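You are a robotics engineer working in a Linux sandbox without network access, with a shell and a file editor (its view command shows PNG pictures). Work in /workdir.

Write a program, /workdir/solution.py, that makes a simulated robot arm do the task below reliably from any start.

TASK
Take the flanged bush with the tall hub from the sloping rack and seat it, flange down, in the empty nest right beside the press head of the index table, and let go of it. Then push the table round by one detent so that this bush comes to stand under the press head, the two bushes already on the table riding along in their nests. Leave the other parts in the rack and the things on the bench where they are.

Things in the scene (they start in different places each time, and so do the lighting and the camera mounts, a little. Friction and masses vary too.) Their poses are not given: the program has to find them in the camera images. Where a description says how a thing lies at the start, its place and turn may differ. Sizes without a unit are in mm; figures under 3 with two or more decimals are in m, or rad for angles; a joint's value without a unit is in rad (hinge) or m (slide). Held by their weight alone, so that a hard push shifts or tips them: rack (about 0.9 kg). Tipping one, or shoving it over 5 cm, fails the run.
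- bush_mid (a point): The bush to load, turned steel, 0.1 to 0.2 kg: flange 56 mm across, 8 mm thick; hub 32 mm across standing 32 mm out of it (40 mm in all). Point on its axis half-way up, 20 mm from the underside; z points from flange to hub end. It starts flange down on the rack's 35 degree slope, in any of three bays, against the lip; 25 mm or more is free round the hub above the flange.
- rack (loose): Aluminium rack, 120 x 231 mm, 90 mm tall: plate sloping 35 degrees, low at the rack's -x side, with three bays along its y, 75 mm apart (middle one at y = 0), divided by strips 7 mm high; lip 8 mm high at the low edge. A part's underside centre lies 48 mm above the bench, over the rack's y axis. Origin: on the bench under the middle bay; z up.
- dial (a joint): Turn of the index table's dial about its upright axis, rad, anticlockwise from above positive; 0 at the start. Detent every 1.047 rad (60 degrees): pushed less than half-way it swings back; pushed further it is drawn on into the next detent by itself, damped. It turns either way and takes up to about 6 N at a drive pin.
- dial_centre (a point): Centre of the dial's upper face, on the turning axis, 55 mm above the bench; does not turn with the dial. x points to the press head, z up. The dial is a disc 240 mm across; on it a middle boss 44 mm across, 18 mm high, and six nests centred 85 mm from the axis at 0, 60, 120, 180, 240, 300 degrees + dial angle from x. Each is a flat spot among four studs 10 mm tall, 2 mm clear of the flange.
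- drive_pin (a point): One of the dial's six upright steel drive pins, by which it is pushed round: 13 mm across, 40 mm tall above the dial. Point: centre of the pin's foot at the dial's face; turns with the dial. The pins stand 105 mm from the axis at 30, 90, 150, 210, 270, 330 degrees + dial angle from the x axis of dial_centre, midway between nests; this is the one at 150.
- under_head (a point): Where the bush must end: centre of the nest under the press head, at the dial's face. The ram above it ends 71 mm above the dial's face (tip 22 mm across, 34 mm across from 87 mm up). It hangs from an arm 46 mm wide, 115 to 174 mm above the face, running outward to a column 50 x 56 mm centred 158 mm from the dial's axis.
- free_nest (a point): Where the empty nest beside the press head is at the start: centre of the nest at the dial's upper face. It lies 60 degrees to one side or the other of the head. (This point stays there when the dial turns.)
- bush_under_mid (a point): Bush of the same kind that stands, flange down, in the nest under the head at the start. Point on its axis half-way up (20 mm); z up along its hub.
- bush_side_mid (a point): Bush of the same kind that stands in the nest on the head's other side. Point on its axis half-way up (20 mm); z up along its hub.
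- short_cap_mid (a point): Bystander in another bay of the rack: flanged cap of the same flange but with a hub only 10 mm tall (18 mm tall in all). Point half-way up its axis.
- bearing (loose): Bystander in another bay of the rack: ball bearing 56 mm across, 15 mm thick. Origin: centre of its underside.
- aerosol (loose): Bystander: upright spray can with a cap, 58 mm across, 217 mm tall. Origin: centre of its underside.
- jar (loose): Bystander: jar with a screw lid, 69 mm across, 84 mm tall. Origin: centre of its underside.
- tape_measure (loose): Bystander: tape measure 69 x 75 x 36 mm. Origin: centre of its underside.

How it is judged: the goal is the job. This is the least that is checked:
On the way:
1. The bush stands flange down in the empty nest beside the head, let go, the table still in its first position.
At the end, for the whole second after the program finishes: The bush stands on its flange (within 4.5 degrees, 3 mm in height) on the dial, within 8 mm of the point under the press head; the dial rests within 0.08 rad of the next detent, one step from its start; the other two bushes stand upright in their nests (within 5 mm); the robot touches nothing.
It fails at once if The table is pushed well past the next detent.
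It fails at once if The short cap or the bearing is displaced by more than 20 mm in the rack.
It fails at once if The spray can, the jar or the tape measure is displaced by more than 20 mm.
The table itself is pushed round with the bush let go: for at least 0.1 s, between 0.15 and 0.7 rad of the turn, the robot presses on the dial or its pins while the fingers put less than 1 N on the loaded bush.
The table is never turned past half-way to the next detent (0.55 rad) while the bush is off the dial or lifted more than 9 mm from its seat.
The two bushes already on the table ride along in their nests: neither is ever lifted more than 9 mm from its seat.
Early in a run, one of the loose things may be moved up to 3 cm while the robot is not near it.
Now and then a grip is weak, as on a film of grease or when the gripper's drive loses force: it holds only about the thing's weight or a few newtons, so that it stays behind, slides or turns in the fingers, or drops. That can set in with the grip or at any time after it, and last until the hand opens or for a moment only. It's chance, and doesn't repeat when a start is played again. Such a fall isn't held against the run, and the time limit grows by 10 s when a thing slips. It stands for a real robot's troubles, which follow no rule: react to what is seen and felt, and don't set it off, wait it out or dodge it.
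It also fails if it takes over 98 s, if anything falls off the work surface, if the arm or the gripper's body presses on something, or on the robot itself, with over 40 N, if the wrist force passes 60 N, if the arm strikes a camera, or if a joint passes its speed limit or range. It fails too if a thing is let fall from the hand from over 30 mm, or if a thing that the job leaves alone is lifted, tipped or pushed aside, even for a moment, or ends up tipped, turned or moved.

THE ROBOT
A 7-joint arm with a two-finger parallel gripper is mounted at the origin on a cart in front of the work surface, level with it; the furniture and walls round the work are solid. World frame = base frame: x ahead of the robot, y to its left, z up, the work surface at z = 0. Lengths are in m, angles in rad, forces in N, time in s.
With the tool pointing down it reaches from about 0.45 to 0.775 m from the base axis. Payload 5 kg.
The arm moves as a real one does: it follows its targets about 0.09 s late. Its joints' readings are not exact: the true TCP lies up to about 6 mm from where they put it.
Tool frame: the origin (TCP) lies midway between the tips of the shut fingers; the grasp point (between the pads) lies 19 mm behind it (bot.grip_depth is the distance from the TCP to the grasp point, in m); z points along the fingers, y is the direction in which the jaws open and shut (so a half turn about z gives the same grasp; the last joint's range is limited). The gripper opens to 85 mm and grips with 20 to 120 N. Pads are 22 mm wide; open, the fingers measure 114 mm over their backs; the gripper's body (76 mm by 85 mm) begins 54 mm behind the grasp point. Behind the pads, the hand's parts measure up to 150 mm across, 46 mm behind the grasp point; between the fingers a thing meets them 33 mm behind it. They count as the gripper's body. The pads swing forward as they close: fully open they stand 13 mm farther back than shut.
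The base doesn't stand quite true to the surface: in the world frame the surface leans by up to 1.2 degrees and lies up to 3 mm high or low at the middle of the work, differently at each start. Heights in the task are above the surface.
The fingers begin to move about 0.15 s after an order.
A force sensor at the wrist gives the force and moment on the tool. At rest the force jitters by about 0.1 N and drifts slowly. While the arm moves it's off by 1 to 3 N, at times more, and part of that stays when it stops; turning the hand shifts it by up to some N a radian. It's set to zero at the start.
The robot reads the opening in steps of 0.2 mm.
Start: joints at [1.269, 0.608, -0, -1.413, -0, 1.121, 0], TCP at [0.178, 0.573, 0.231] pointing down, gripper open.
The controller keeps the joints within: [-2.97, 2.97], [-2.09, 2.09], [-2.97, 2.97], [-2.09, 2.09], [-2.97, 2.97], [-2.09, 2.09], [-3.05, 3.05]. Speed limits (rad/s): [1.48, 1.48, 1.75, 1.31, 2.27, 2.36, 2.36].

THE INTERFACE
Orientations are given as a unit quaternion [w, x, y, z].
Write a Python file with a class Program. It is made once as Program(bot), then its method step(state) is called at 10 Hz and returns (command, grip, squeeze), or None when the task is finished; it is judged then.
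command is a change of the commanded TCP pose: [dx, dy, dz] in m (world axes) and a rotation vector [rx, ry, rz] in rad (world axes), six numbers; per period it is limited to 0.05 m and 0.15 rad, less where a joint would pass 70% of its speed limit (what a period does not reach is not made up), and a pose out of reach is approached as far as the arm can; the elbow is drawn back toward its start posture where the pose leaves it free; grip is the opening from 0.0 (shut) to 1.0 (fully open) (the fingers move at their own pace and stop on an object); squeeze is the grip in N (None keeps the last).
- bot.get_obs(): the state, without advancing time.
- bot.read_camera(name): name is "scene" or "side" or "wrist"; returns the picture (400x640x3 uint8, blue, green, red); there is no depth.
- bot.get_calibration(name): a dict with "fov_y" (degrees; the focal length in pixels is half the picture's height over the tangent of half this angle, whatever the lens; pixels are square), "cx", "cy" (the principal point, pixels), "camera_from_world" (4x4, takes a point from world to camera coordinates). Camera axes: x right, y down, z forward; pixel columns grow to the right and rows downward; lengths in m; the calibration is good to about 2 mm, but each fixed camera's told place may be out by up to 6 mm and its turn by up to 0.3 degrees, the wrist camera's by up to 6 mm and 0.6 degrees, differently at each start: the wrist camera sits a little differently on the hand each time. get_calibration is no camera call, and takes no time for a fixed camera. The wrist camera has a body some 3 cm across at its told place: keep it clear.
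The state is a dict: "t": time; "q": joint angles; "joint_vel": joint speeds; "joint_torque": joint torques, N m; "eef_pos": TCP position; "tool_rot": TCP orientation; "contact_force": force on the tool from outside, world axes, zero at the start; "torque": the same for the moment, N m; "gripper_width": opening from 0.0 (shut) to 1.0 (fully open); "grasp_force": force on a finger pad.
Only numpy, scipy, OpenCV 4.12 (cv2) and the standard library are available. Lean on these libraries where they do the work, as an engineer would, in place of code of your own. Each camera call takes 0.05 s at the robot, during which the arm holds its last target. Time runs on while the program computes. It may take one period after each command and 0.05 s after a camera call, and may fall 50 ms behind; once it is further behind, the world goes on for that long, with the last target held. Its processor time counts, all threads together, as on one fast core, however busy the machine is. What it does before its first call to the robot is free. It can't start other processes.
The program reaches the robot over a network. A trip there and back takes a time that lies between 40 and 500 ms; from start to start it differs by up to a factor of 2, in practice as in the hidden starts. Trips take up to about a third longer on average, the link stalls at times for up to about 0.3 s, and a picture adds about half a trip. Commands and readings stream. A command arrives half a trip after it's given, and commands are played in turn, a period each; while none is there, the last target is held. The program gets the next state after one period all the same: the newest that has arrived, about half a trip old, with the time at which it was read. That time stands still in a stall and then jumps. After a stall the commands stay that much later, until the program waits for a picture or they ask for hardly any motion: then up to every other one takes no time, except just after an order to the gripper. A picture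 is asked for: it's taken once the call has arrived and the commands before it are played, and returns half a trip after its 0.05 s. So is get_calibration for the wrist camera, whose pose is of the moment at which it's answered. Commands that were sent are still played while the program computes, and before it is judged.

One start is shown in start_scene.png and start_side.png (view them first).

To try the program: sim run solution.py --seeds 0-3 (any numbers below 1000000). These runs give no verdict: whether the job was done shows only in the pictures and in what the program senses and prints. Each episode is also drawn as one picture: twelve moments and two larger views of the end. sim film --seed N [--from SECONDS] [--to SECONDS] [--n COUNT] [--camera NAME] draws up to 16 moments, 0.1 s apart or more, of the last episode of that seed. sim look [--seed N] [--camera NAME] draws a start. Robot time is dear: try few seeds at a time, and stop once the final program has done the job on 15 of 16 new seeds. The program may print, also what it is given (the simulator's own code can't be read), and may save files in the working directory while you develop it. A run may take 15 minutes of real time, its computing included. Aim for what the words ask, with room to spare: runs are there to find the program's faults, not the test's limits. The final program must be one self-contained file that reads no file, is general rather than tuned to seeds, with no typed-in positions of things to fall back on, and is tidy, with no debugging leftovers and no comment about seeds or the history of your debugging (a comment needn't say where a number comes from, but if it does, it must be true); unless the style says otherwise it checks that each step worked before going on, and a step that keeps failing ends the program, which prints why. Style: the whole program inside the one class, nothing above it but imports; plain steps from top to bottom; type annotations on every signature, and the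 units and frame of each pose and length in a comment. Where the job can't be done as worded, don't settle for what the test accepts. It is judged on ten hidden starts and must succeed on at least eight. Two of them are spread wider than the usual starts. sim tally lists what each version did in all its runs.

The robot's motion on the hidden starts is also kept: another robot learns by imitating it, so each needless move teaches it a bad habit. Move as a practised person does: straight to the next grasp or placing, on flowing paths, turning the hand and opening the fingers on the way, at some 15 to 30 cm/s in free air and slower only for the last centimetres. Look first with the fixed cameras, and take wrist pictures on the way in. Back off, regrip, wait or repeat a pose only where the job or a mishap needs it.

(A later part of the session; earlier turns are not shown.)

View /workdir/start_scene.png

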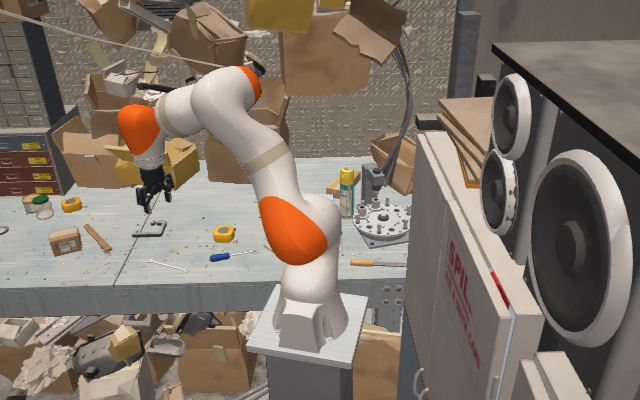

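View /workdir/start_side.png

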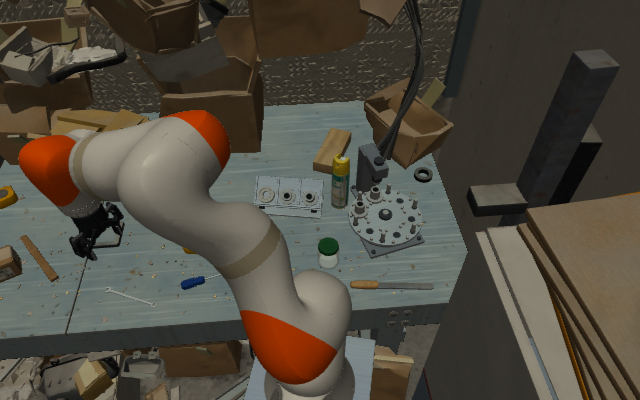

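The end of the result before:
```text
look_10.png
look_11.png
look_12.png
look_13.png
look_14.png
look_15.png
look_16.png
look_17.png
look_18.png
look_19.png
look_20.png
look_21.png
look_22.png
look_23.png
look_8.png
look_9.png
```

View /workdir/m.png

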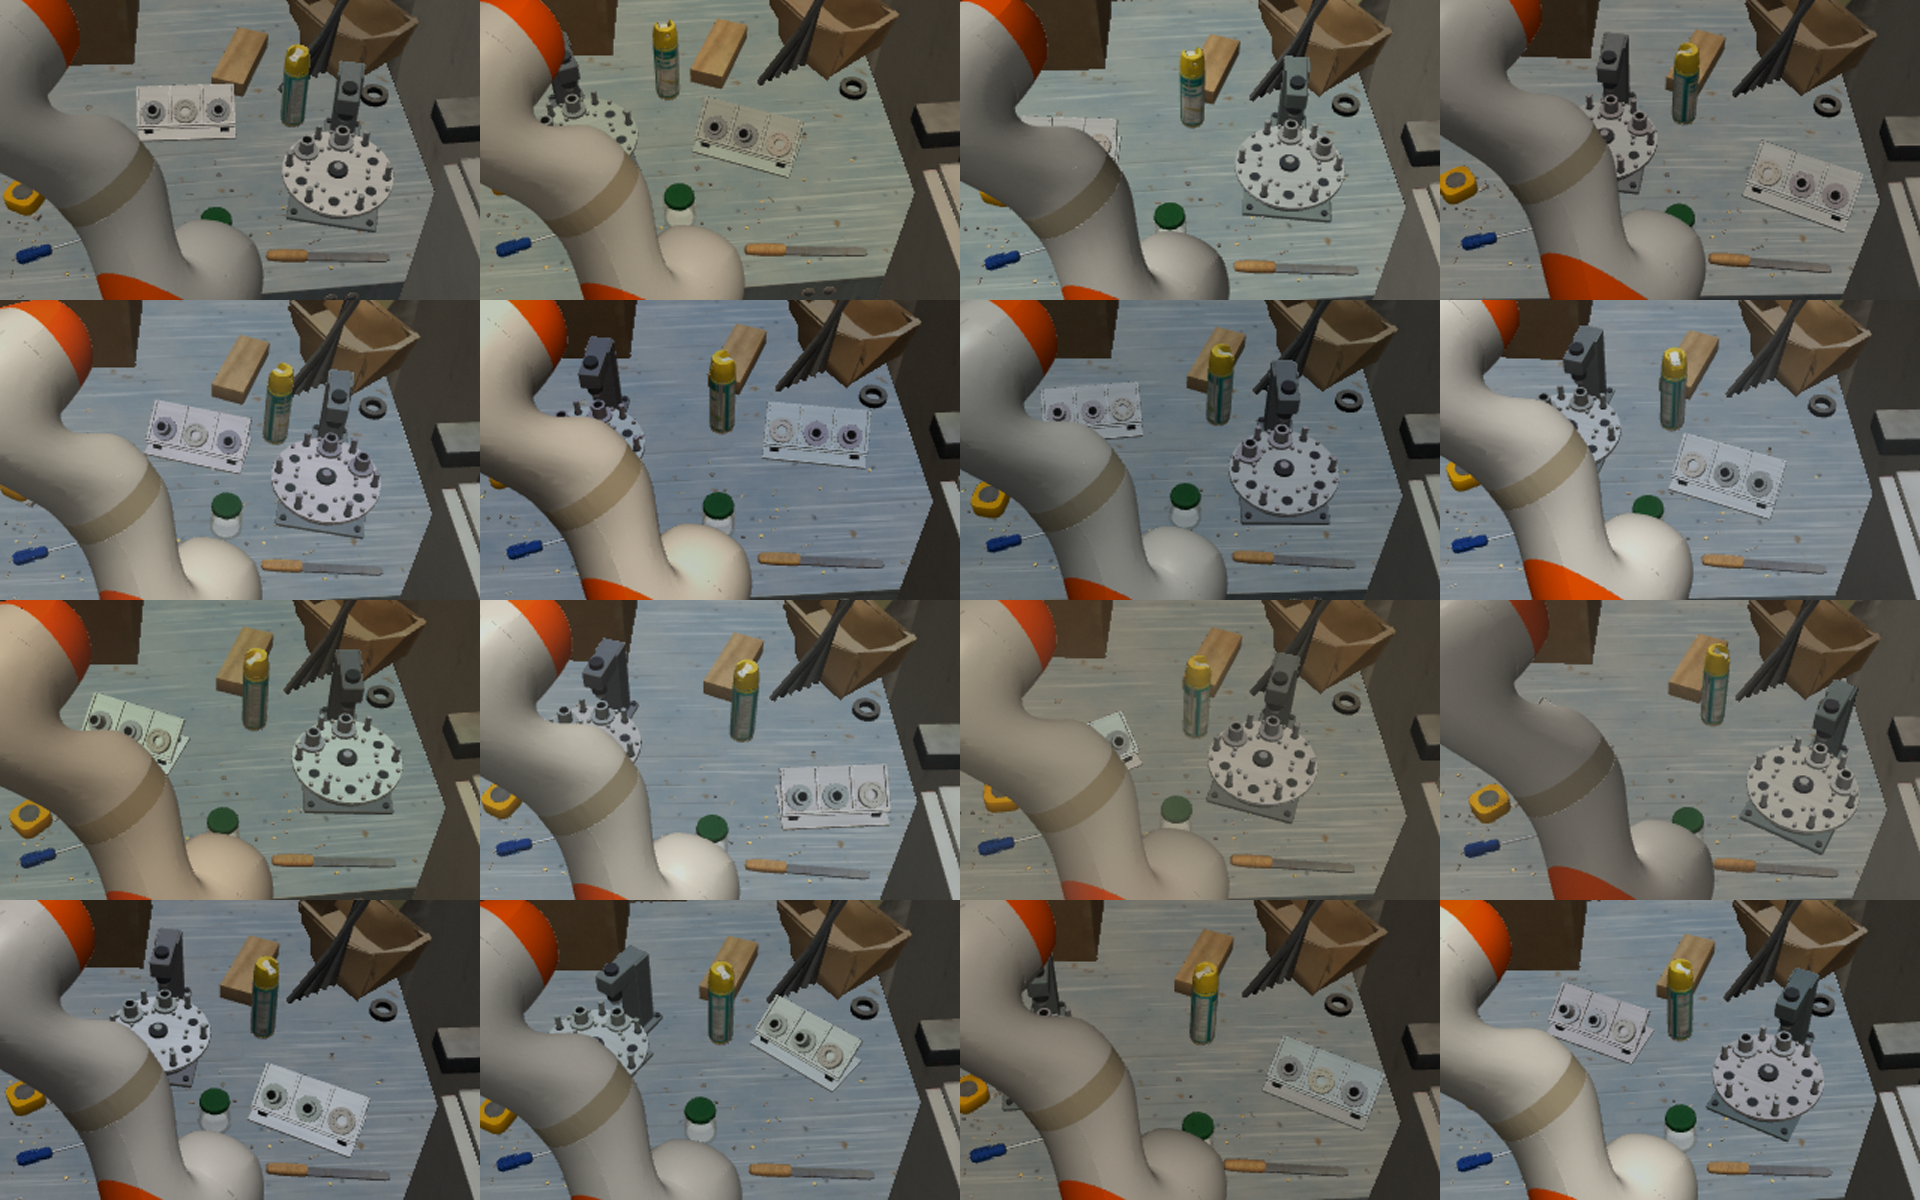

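```bash
cd /workdir; cat > cap1.py <<'E'
import numpy as np, cv2, pickle, time, os
from scipy.spatial.transform import Rotation as R
class Program:
    def __init__(s,bot):
        s.bot=bot; s.st=bot.get_obs(); s.g=s.run()
    def step(s,st):
        s.st=st
        return next(s.g,None)
    def run(s):
        bot=s.bot
        d={'obs':s.st,'views':[]}
        for c in ('side','wrist'):
            d[c]=(bot.read_camera(c),bot.get_calibration(c))
        p=s.st['eef_pos'].copy(); yaw=1.269
        for tgt,y,n in [((0.47,0.30,0.30),0.4,14),((0.55,0.08,0.29),0.0,10),((0.52,-0.25,0.29),-0.2,14)]:
            tgt=np.array(tgt)
            u=np.linspace(0,1,n+1); u=u*u*(3-2*u)
            for k in np.diff(u):
                yield np.r_[(tgt-p)*k,0,0,(y-yaw)*k],1.0,None
            p=tgt;yaw=y
            yield np.zeros(6),1.0,None
            t0=s.st['t']
            im=bot.read_camera('wrist'); cal=bot.get_calibration('wrist')
            yield np.zeros(6),1.0,None
            d['views'].append((im,cal,s.st))
            print(t0,s.st['t'],s.st['eef_pos'],s.st['q'].round(2))
        pickle.dump(d,open(f'/workdir/data/a{time.time():.3f}.pkl','wb'))
E
rm data/*; sim run cap1.py --seeds 0-5; ls data; python3 -c "
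import cv2,numpy as np,glob,pickle
from scipy.spatial.transform import Rotation as R
np.set_printoptions(precision=4,suppress=True)
D=[pickle.load(open(f,'rb')) for f in sorted(glob.glob('data/a*'))]
cv2.imwrite('m.png',np.vstack([np.hstack([v[0] for v in d['views']]) for d in D[:4]]))
for d in D:
  o=d['obs'];T=np.eye(4);T[:3,:3]=R.from_quat(o['tool_rot'],scalar_first=True).as_matrix();T[:3,3]=o['eef_pos']
  X=np.linalg.inv(d['wrist'][1]['camera_from_world']@T);print(X[:3,3],R.from_matrix(X[:3,:3]).as_euler('xyz',degrees=True),d['wrist'][1]['fov_y'],d['wrist'][1]['cx'],d['wrist'][1]['cy'], np.linalg.inv(d['side'][1]['camera_from_world'])[:3,3])
"
```

View /workdir/m.png

```text
seed 0: ran (9.59 s)
  peaks (forces smoothed over 0.04 s; joint_speed as a share of its limit): {'wrist_N': 6.85, 'joint_speed': 0.41}
  printed:
    2.6 3.6167 [0.4699997  0.29999812 0.29999745] [ 0.73  0.46 -0.23 -1.48  0.11  1.22  0.09]
    4.675 5.6167 [0.54999996 0.07999817 0.28999783] [ 0.34  0.47 -0.28 -1.5   0.13  1.2   0.04]
    7.1167 8.0 [ 0.52000052 -0.25000212  0.28999993] [-0.27  0.51 -0.27 -1.42  0.14  1.22 -0.35]
seed 1: ran (8.58 s)
  peaks (forces smoothed over 0.04 s; joint_speed as a share of its limit): {'wrist_N': 2.46, 'joint_speed': 0.41}
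  printed:
    2.375 3.0333 [0.46999948 0.30000317 0.30000011] [ 0.73  0.46 -0.23 -1.48  0.11  1.22  0.09]
    4.1333 4.8167 [0.55000151 0.07999908 0.29000211] [ 0.34  0.47 -0.28 -1.5   0.13  1.2   0.04]
    6.3167 7.0583 [ 0.52000098 -0.24999958  0.29000213] [-0.27  0.51 -0.27 -1.42  0.14  1.22 -0.35]
seed 2: ran (9.83 s)
  peaks (forces smoothed over 0.04 s; joint_speed as a share of its limit): {'wrist_N': 3.71, 'joint_speed': 0.41}
  printed:
    2.6917 3.65 [0.47000235 0.29999845 0.29999862] [ 0.73  0.46 -0.23 -1.48  0.11  1.22  0.09]
    4.7583 5.7 [0.55000181 0.07999872 0.2900009 ] [ 0.34  0.47 -0.28 -1.5   0.13  1.2   0.04]
    7.1833 8.2167 [ 0.52000178 -0.24999975  0.28999855] [-0.27  0.51 -0.27 -1.42  0.14  1.22 -0.35]
seed 3: ran (10.65 s)
  peaks (forces smoothed over 0.04 s; joint_speed as a share of its limit): {'wrist_N': 4.67, 'joint_speed': 0.41}
  printed:
    2.9333 4.1083 [0.47000001 0.29999911 0.29999893] [ 0.73  0.46 -0.23 -1.48  0.11  1.22  0.09]
    5.2083 6.3167 [0.5499999  0.07999856 0.29000007] [ 0.34  0.47 -0.28 -1.5   0.13  1.2   0.04]
    7.8167 8.9583 [ 0.52000039 -0.25000077  0.28999863] [-0.27  0.51 -0.27 -1.42  0.14  1.22 -0.35]
seed 4: ran (8.78 s)
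  peaks (forces smoothed over 0.04 s; joint_speed as a share of its limit): {'wrist_N': 5.0, 'joint_speed': 0.41}
  printed:
    2.3167 3.075 [0.47000039 0.29999985 0.30000018] [ 0.73  0.46 -0.23 -1.48  0.11  1.22  0.09]
    4.1583 5.05 [0.54999975 0.07999897 0.2900004 ] [ 0.34  0.47 -0.28 -1.5   0.13  1.2   0.04]
    6.5583 7.275 [ 0.52000089 -0.25000109  0.28999983] [-0.27  0.51 -0.27 -1.42  0.14  1.22 -0.35]
seed 5: ran (8.92 s)
  peaks (forces smoothed over 0.04 s; joint_speed as a share of its limit): {'wrist_N': 4.0, 'joint_speed': 0.41}
  printed:
    2.5583 3.275 [0.47000193 0.29999713 0.30000003] [ 0.73  0.46 -0.23 -1.48  0.11  1.22  0.09]
    4.35 5.1583 [0.55000097 0.08000103 0.28999878] [ 0.34  0.47 -0.28 -1.5   0.13  1.2   0.04]
    6.6333 7.4083 [ 0.52000043 -0.25000162  0.28999887] [-0.27  0.51 -0.27 -1.42  0.14  1.22 -0.35]
seed 0 drawn, picture: /workdir/pics/film_7_0.png
seed 1 drawn, picture: /workdir/pics/film_7_1.png
seed 2 drawn, picture: /workdir/pics/film_7_2.png
seed 3 drawn, picture: /workdir/pics/film_7_3.png
seed 4 drawn, picture: /workdir/pics/film_7_4.png
seed 5 drawn, picture: /workdir/pics/film_7_5.png
6 run
a1799217254.142.pkl
a1799217254.249.pkl
a1799217255.030.pkl
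a1799217255.455.pkl
a1799217266.527.pkl
a1799217266.548.pkl
[ 0.0685 -0.0055 -0.1421] [-15.5529  -0.0572  89.9934] 70.99856754497785 323.87985131690004 198.3852626291025 [-0.4776 -0.1214  1.2833]
[ 0.0685 -0.0055 -0.1421] [-15.5534  -0.0571  89.9932] 70.99856754497785 323.87985131690004 198.3852626291025 [-0.5158 -0.1416  1.2432]
[ 0.0685 -0.0055 -0.1421] [-15.553   -0.0571  89.9933] 70.99856754497785 323.87985131690004 198.3852626291025 [-0.5414 -0.1374  1.2324]
[ 0.0685 -0.0055 -0.1421] [-15.5529  -0.0572  89.9936] 70.99856754497785 323.87985131690004 198.3852626291025 [-0.498  -0.1453  1.2535]
[ 0.0685 -0.0055 -0.1421] [-15.5531  -0.0572  89.9936] 70.99856754497785 323.87985131690004 198.3852626291025 [-0.4863 -0.1536  1.2463]
[ 0.0685 -0.0055 -0.1421] [-15.5531  -0.0572  89.9936] 70.99856754497785 323.87985131690004 198.3852626291025 [-0.4937 -0.117   1.2831]
```

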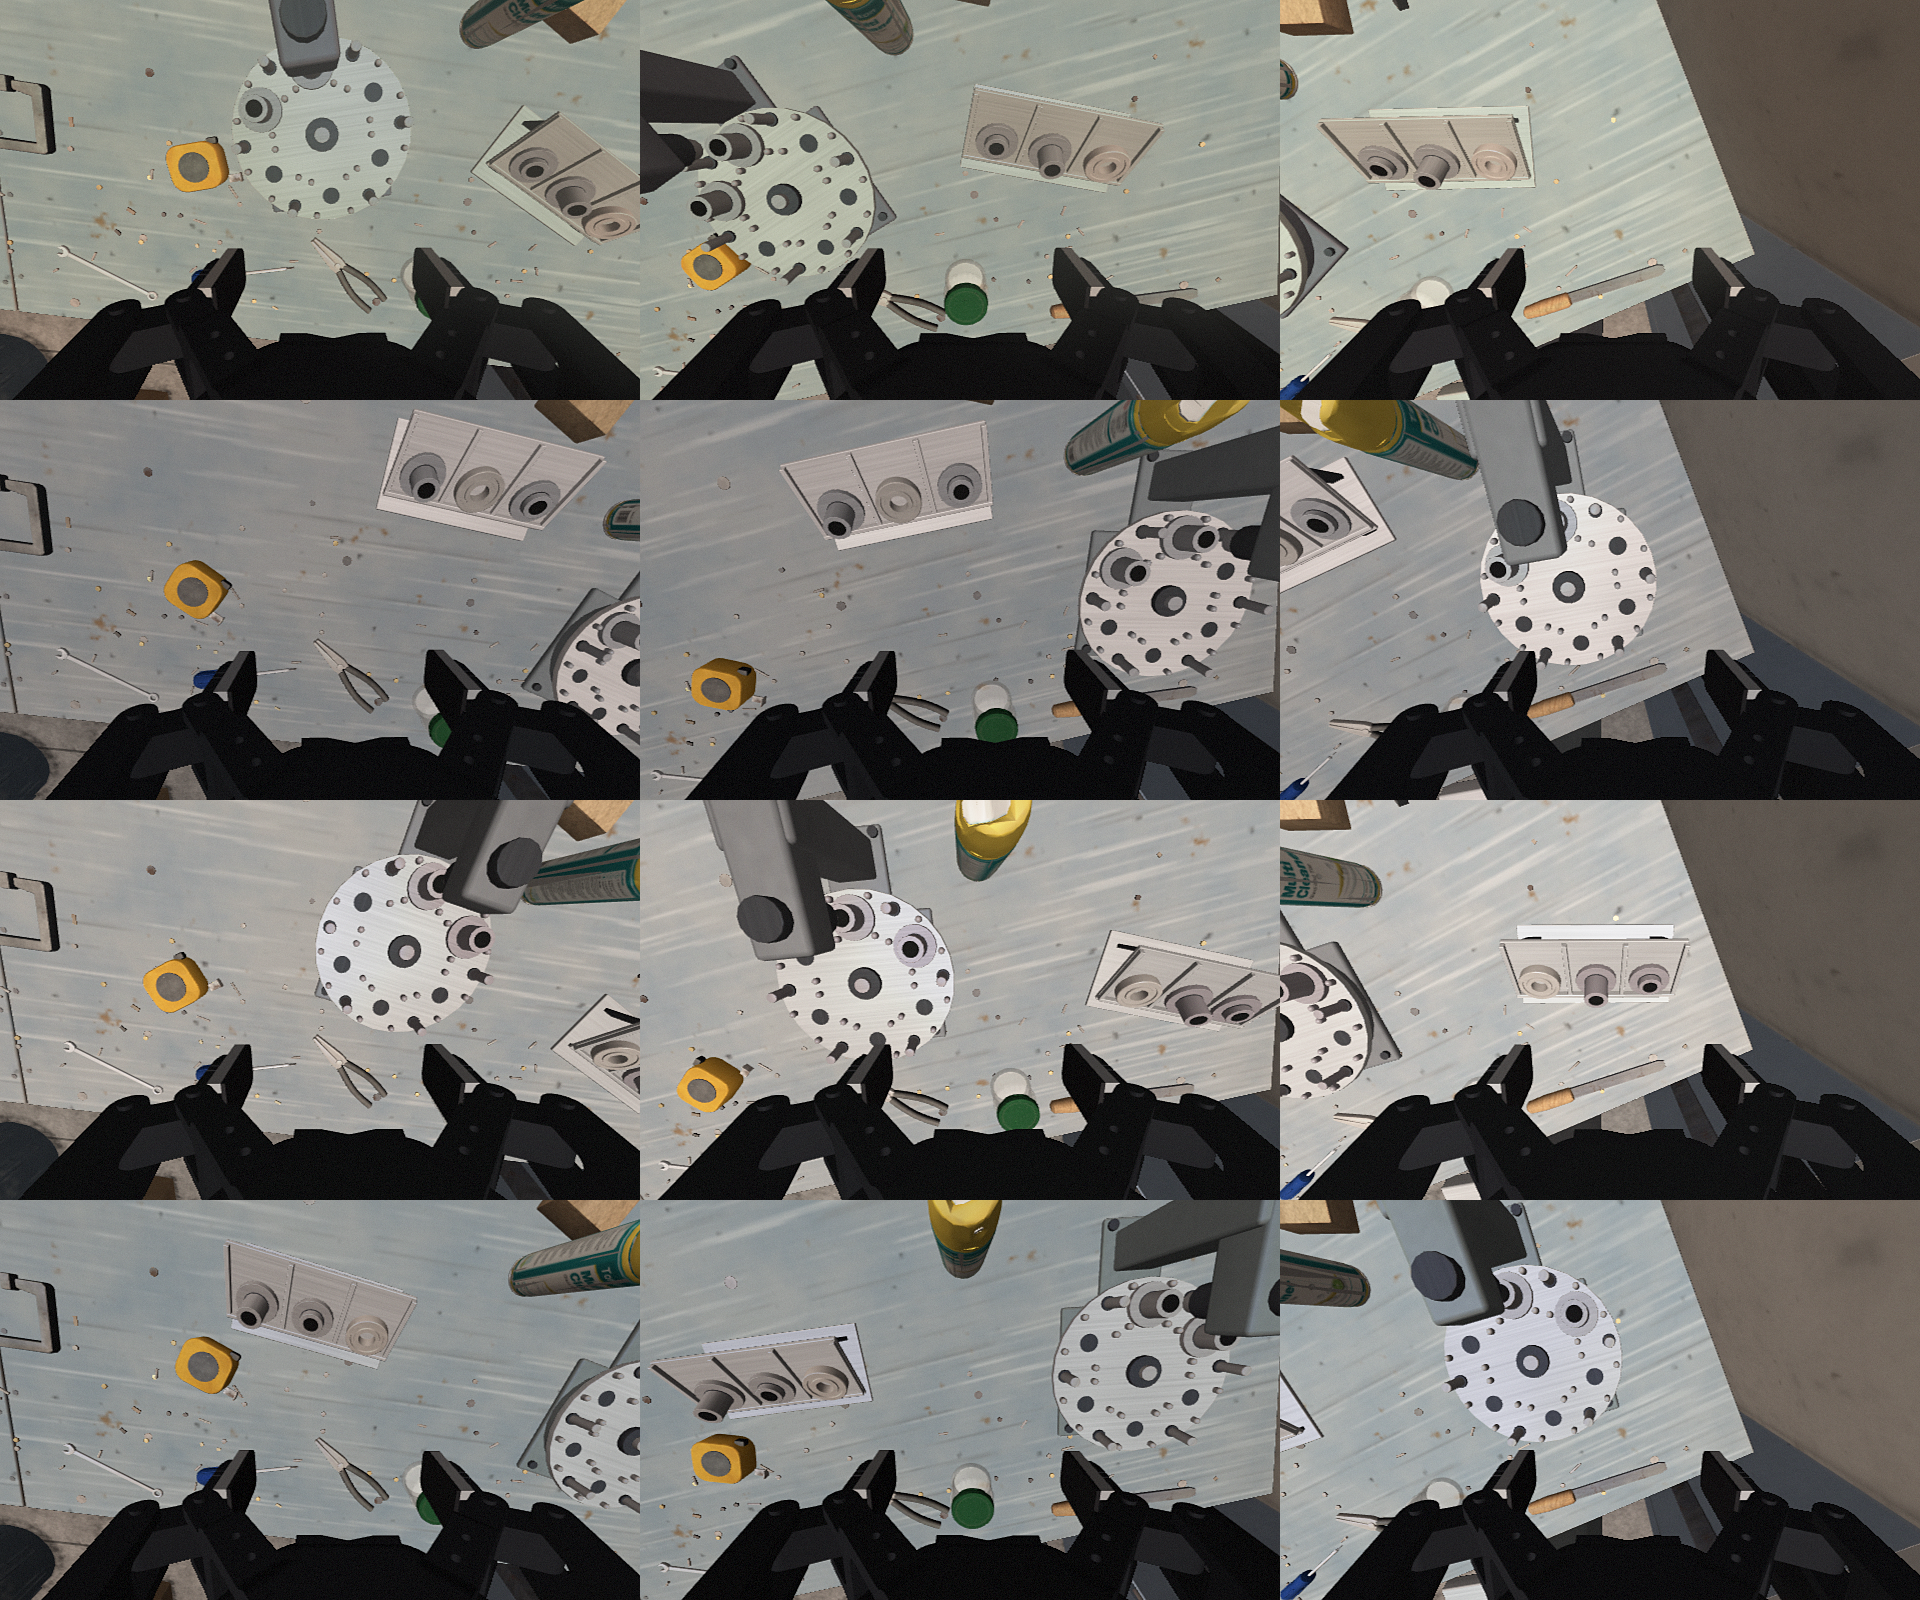

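```bash
cd /workdir; cat > util.py <<'E'
import cv2,numpy as np,glob,pickle
from scipy.spatial.transform import Rotation as R
np.set_printoptions(precision=4,suppress=True,linewidth=160)
def load(p): return [pickle.load(open(f,'rb')) for f in sorted(glob.glob(p))]
def K(c):
    f=200/np.tan(np.radians(c['fov_y'])/2); return np.array([[f,0,c['cx']],[0,f,c['cy']],[0,0,1]])
def P(c): return K(c)@c['camera_from_world'][:3]
def ortho(im,c,z,x0=0.95,y0=0.55,res=0.001,w=1100,h=650):
    A=np.array([[0,-res,x0],[-res,0,y0],[0,0,z],[0,0,1]])
    return cv2.warpPerspective(im,P(c)@A,(w,h),flags=cv2.INTER_LINEAR|cv2.WARP_INVERSE_MAP)
E
python3 -c "
from util import *
D=load('data/a*')
o=[]
for d in D:
  a=ortho(*d['side'],0.055); 
  for x in np.arange(0.4,0.95,0.1): cv2.line(a,(0,int((0.95-x)*1000)),(1100,int((0.95-x)*1000)),(0,0,255))
  for y in np.arange(-0.5,0.55,0.1): cv2.line(a,(int((0.55-y)*1000),0),(int((0.55-y)*1000),650),(0,0,255))
  o.append(cv2.resize(a,None,fx=.8,fy=.8))
cv2.imwrite('m.png',np.vstack([np.hstack(o[i:i+2]) for i in (0,2,4)]))
z=lambda a:cv2.resize(a,None,fx=4,fy=4,interpolation=cv2.INTER_CUBIC)
cv2.imwrite('m2.png',np.vstack([np.hstack([z(D[0]['views'][0][0][20:230,200:440]),z(D[1]['views'][1][0][0:210,130:370])]),np.hstack([z(D[0]['views'][0][0][190:400,100:340]),z(D[0]['views'][0][0][190:400,340:580])])]))
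"
```

View /workdir/m.png

View /workdir/m2.png

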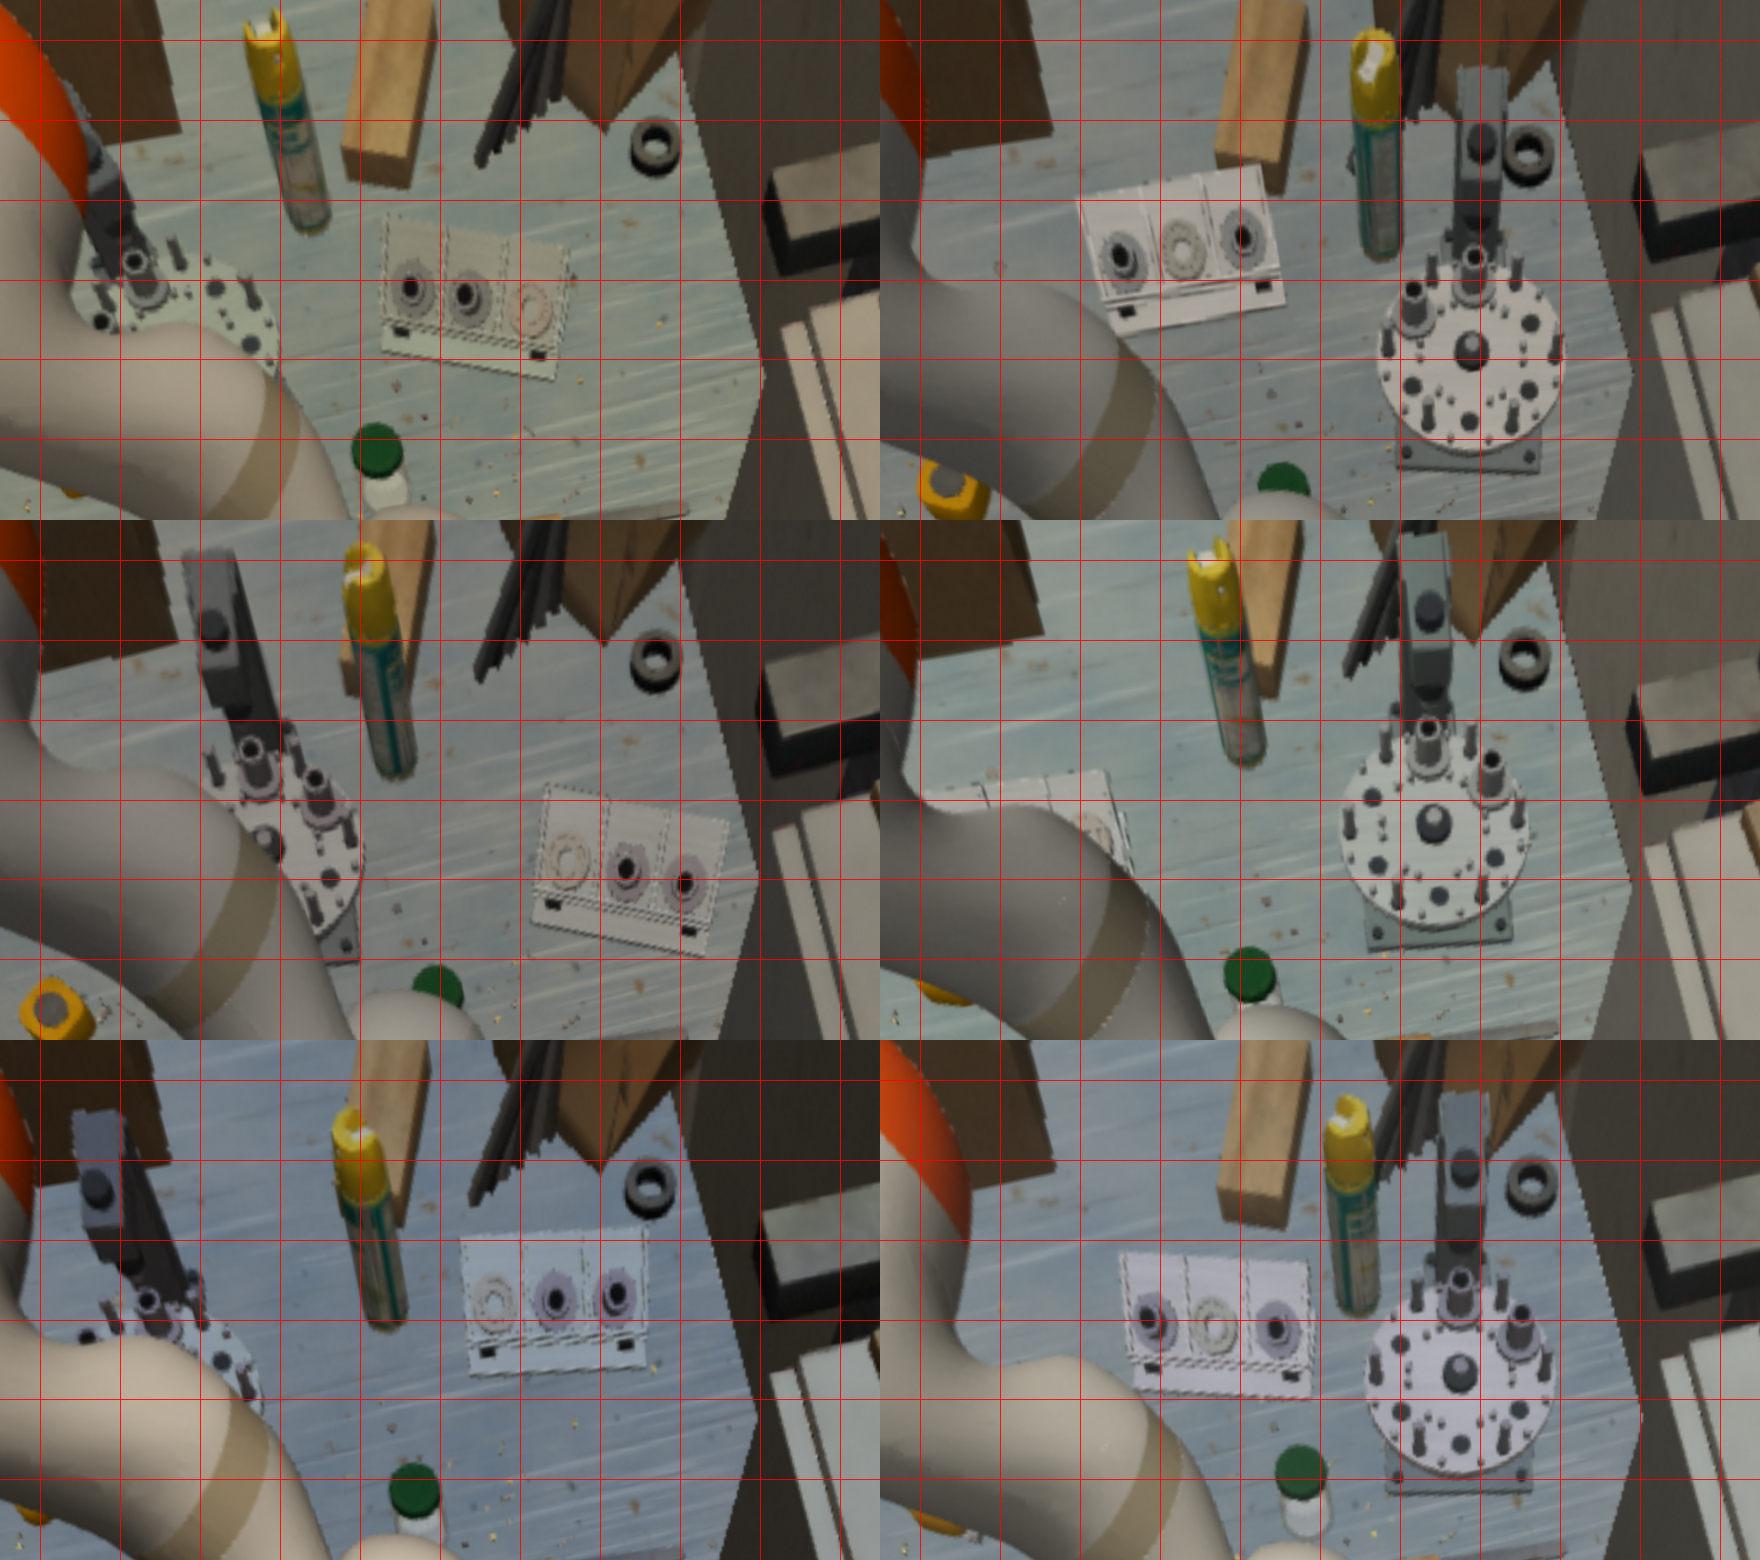

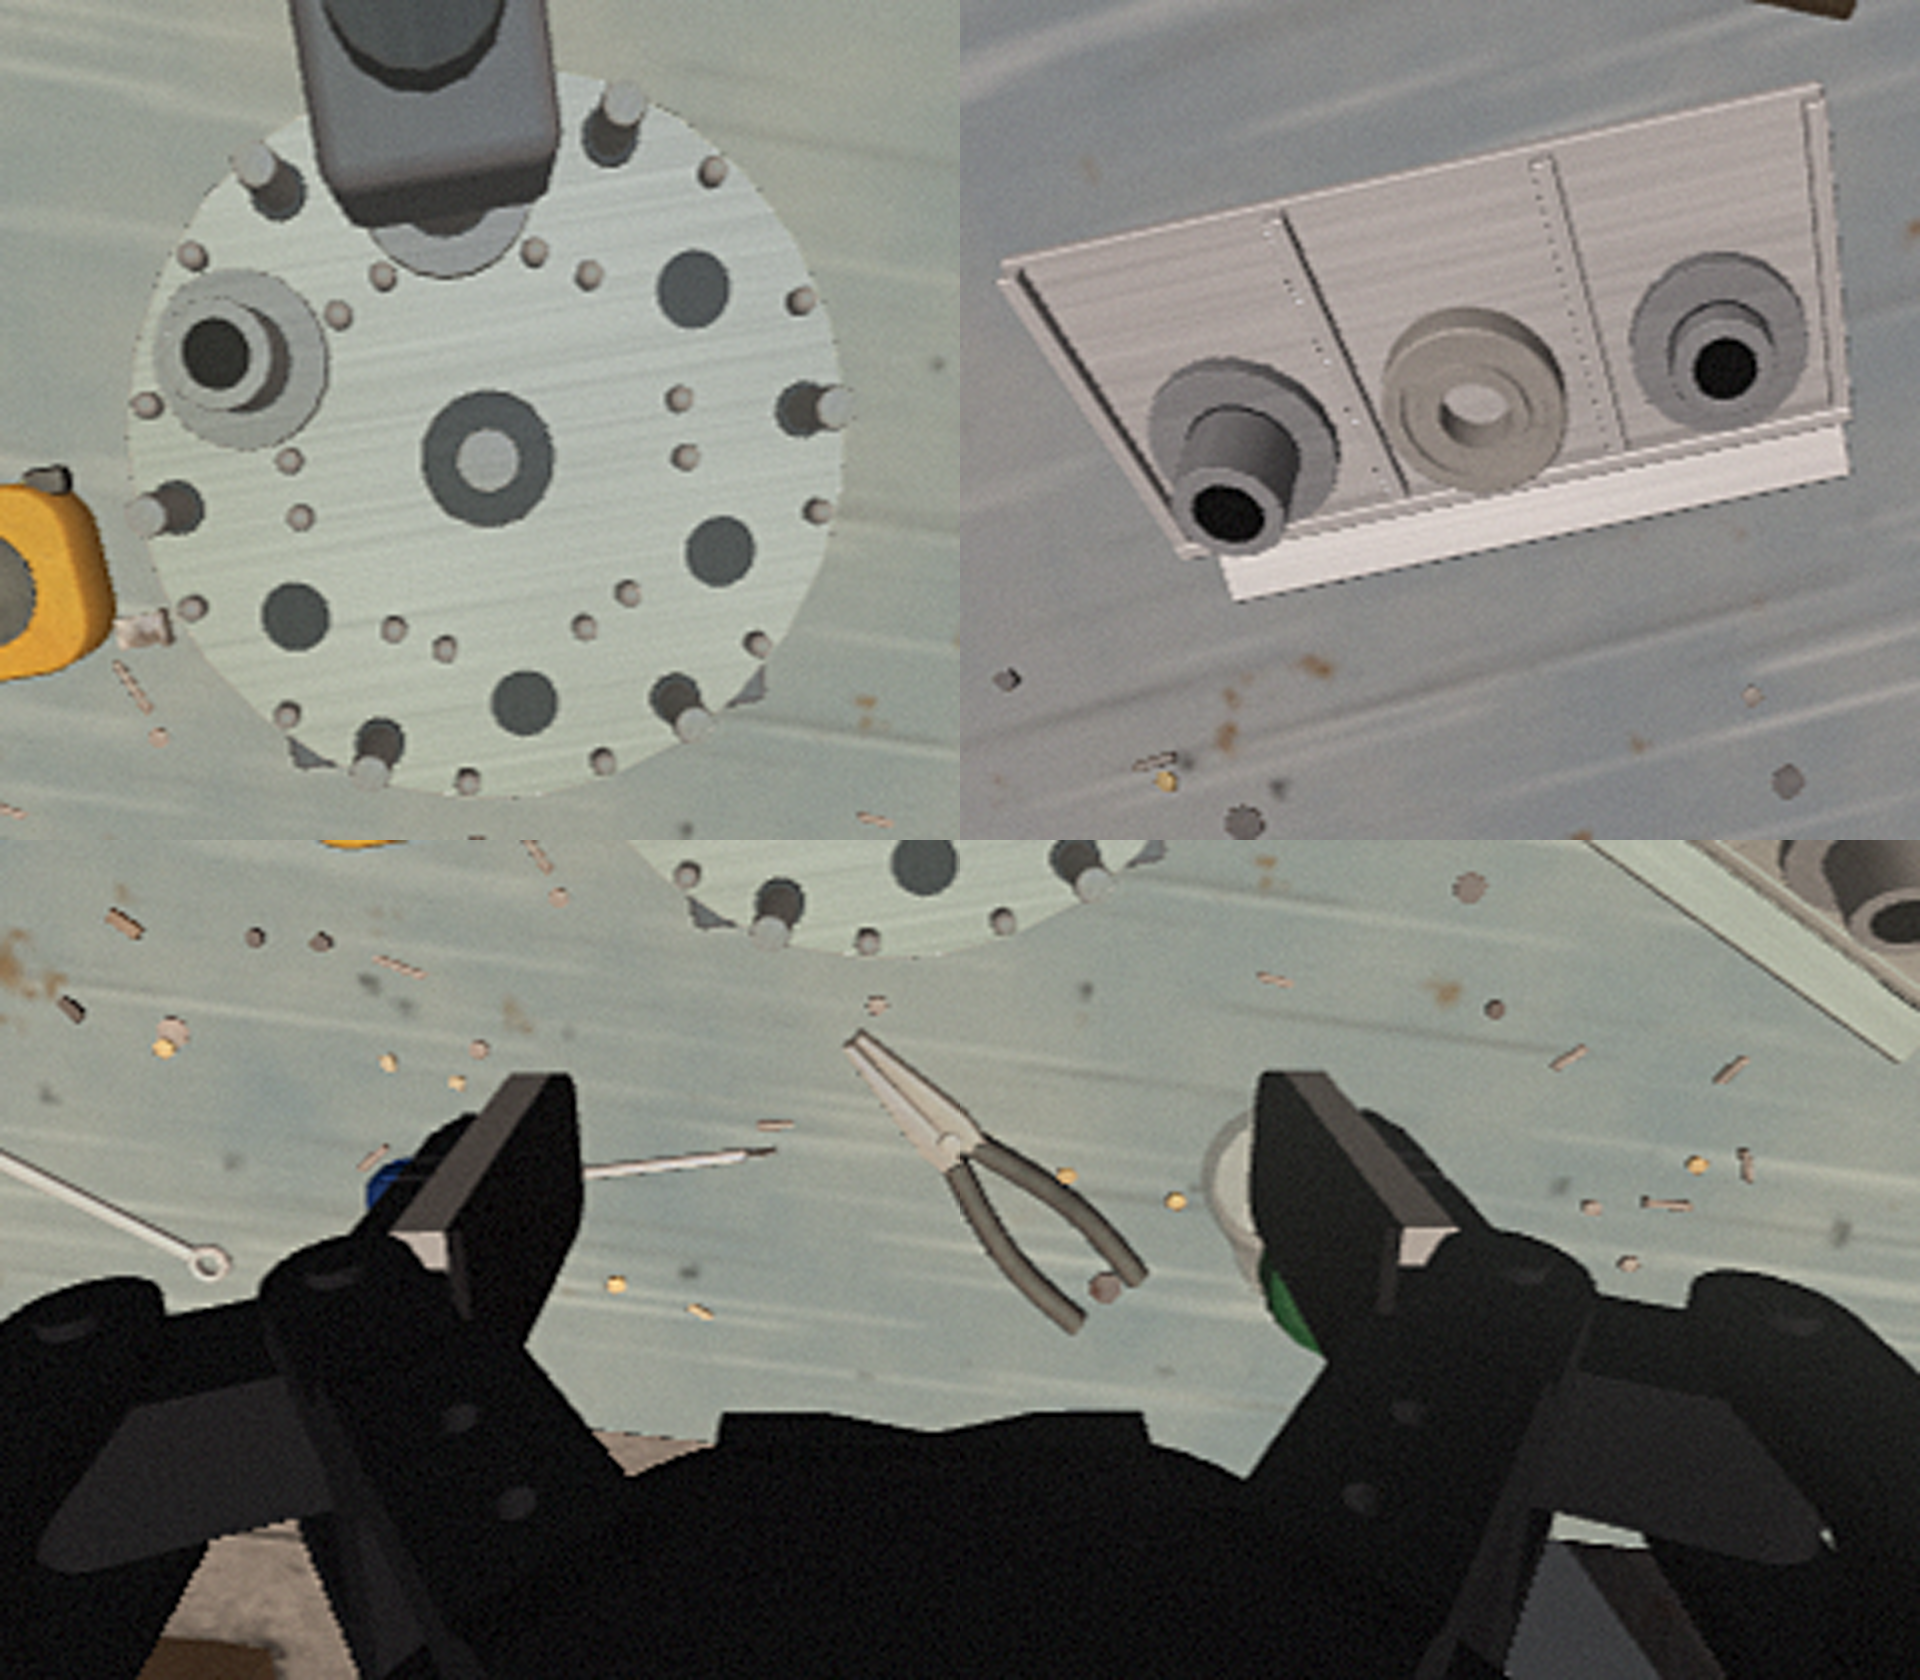

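```bash
cd /workdir; cat > cap2.py <<'E'
import numpy as np, cv2, pickle, time, os
from scipy.spatial.transform import Rotation as R
def rot(p): return R.from_rotvec([p[3],p[4],0])*R.from_rotvec([0,0,p[5]])*R.from_rotvec([np.pi,0,0])
class Program:
    def __init__(s,bot):
        s.bot=bot; s.st=bot.get_obs(); s.g=s.run()
    def step(s,st):
        s.st=st
        return next(s.g,None)
    def run(s):
        bot=s.bot
        d={'obs':s.st,'views':[]}
        d['side']=(bot.read_camera('side'),bot.get_calibration('side'))
        p=np.r_[s.st['eef_pos'],0,0,1.269]
        b=0.45;t=0.35
        q=np.array([0.5*np.cos(b),0.5*np.sin(b),0.27,t*np.sin(b),-t*np.cos(b),b])
        u=np.linspace(0,1,20); u=u*u*(3-2*u); last=p
        for k in u[1:]:
            n=p+(q-p)*k
            yield np.r_[n[:3]-last[:3],(rot(n)*rot(last).inv()).as_rotvec()],1.0,None
            last=n
        im=bot.read_camera('wrist'); o=bot.get_obs(); cal=bot.get_calibration('wrist')
        d['views'].append((im,cal,o))
        print(o['t'],(o['eef_pos']-q[:3]).round(4),o['q'].round(2))
        pickle.dump(d,open(f'/workdir/data/b{time.time():.3f}.pkl','wb'))
E
sim run cap2.py --seeds 6-25 | grep -v -e peaks -e printed -e drawn; python3 -c "
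from util import *
D=load('data/b*')
im=[cv2.resize(d['views'][0][0],None,fx=.75,fy=.75,interpolation=cv2.INTER_AREA) for d in D]
cv2.imwrite('m.png',np.vstack([np.hstack(im[i:i+4]) for i in range(0,20,4)]))"
```

View /workdir/m.png

```text
seed 6: ran (4.41 s)
    2.7667 [-0. -0. -0.] [ 0.72  0.16 -0.3  -2.01  0.09  0.63 -0.08]
seed 7: ran (4.56 s)
    2.825 [-0.  0. -0.] [ 0.75  0.16 -0.33 -2.01  0.1   0.63 -0.09]
seed 8: ran (4.55 s)
    2.825 [-0.  0. -0.] [ 0.74  0.16 -0.31 -2.01  0.09  0.63 -0.08]
seed 9: ran (4.67 s)
    2.875 [ 0. -0. -0.] [ 0.74  0.16 -0.32 -2.01  0.1   0.63 -0.08]
seed 10: ran (4.2 s)
    2.6 [-0.  0. -0.] [ 0.75  0.17 -0.33 -2.01  0.1   0.63 -0.09]
seed 11: ran (4.58 s)
    2.825 [ 0. -0.  0.] [ 0.74  0.16 -0.32 -2.01  0.1   0.63 -0.08]
seed 12: ran (4.85 s)
    3.0417 [ 0. -0. -0.] [ 0.74  0.16 -0.32 -2.01  0.1   0.63 -0.08]
seed 13: ran (4.25 s)
    2.6167 [-0. -0. -0.] [ 0.74  0.16 -0.32 -2.01  0.1   0.63 -0.08]
seed 14: ran (4.51 s)
    2.7583 [-0. -0.  0.] [ 0.74  0.16 -0.32 -2.01  0.1   0.63 -0.08]
seed 15: ran (4.38 s)
    2.6583 [-0.  0. -0.] [ 0.75  0.17 -0.33 -2.01  0.1   0.63 -0.09]
seed 16: ran (4.18 s)
    2.575 [-0.0001  0.     -0.    ] [ 0.75  0.16 -0.33 -2.01  0.1   0.63 -0.09]
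seed 17: ran (4.83 s)
    2.9 [ 0. -0. -0.] [ 0.72  0.16 -0.3  -2.01  0.09  0.63 -0.08]
seed 18: ran (4.84 s)
    3.0333 [ 0.     -0.0001  0.    ] [ 0.75  0.17 -0.33 -2.01  0.1   0.63 -0.09]
seed 19: ran (4.31 s)
    2.725 [ 0. -0. -0.] [ 0.74  0.16 -0.32 -2.01  0.1   0.63 -0.08]
seed 20: ran (4.36 s)
    2.6917 [-0.  0. -0.] [ 0.73  0.16 -0.31 -2.01  0.09  0.63 -0.08]
seed 21: ran (4.64 s)
    2.7667 [-0.  0. -0.] [ 0.74  0.16 -0.32 -2.01  0.1   0.63 -0.08]
seed 22: ran (4.43 s)
    2.7083 [-0. -0. -0.] [ 0.73  0.16 -0.31 -2.01  0.09  0.63 -0.08]
seed 23: ran (4.53 s)
    2.7583 [-0. -0. -0.] [ 0.75  0.17 -0.33 -2.01  0.1   0.63 -0.09]
seed 24: ran (4.24 s)
    2.6167 [-0.  0. -0.] [ 0.74  0.16 -0.32 -2.01  0.1   0.63 -0.08]
seed 25: ran (4.22 s)
    2.525 [-0.0002  0.0002 -0.    ] [ 0.72  0.16 -0.3  -2.01  0.09  0.63 -0.08]
20 run
```

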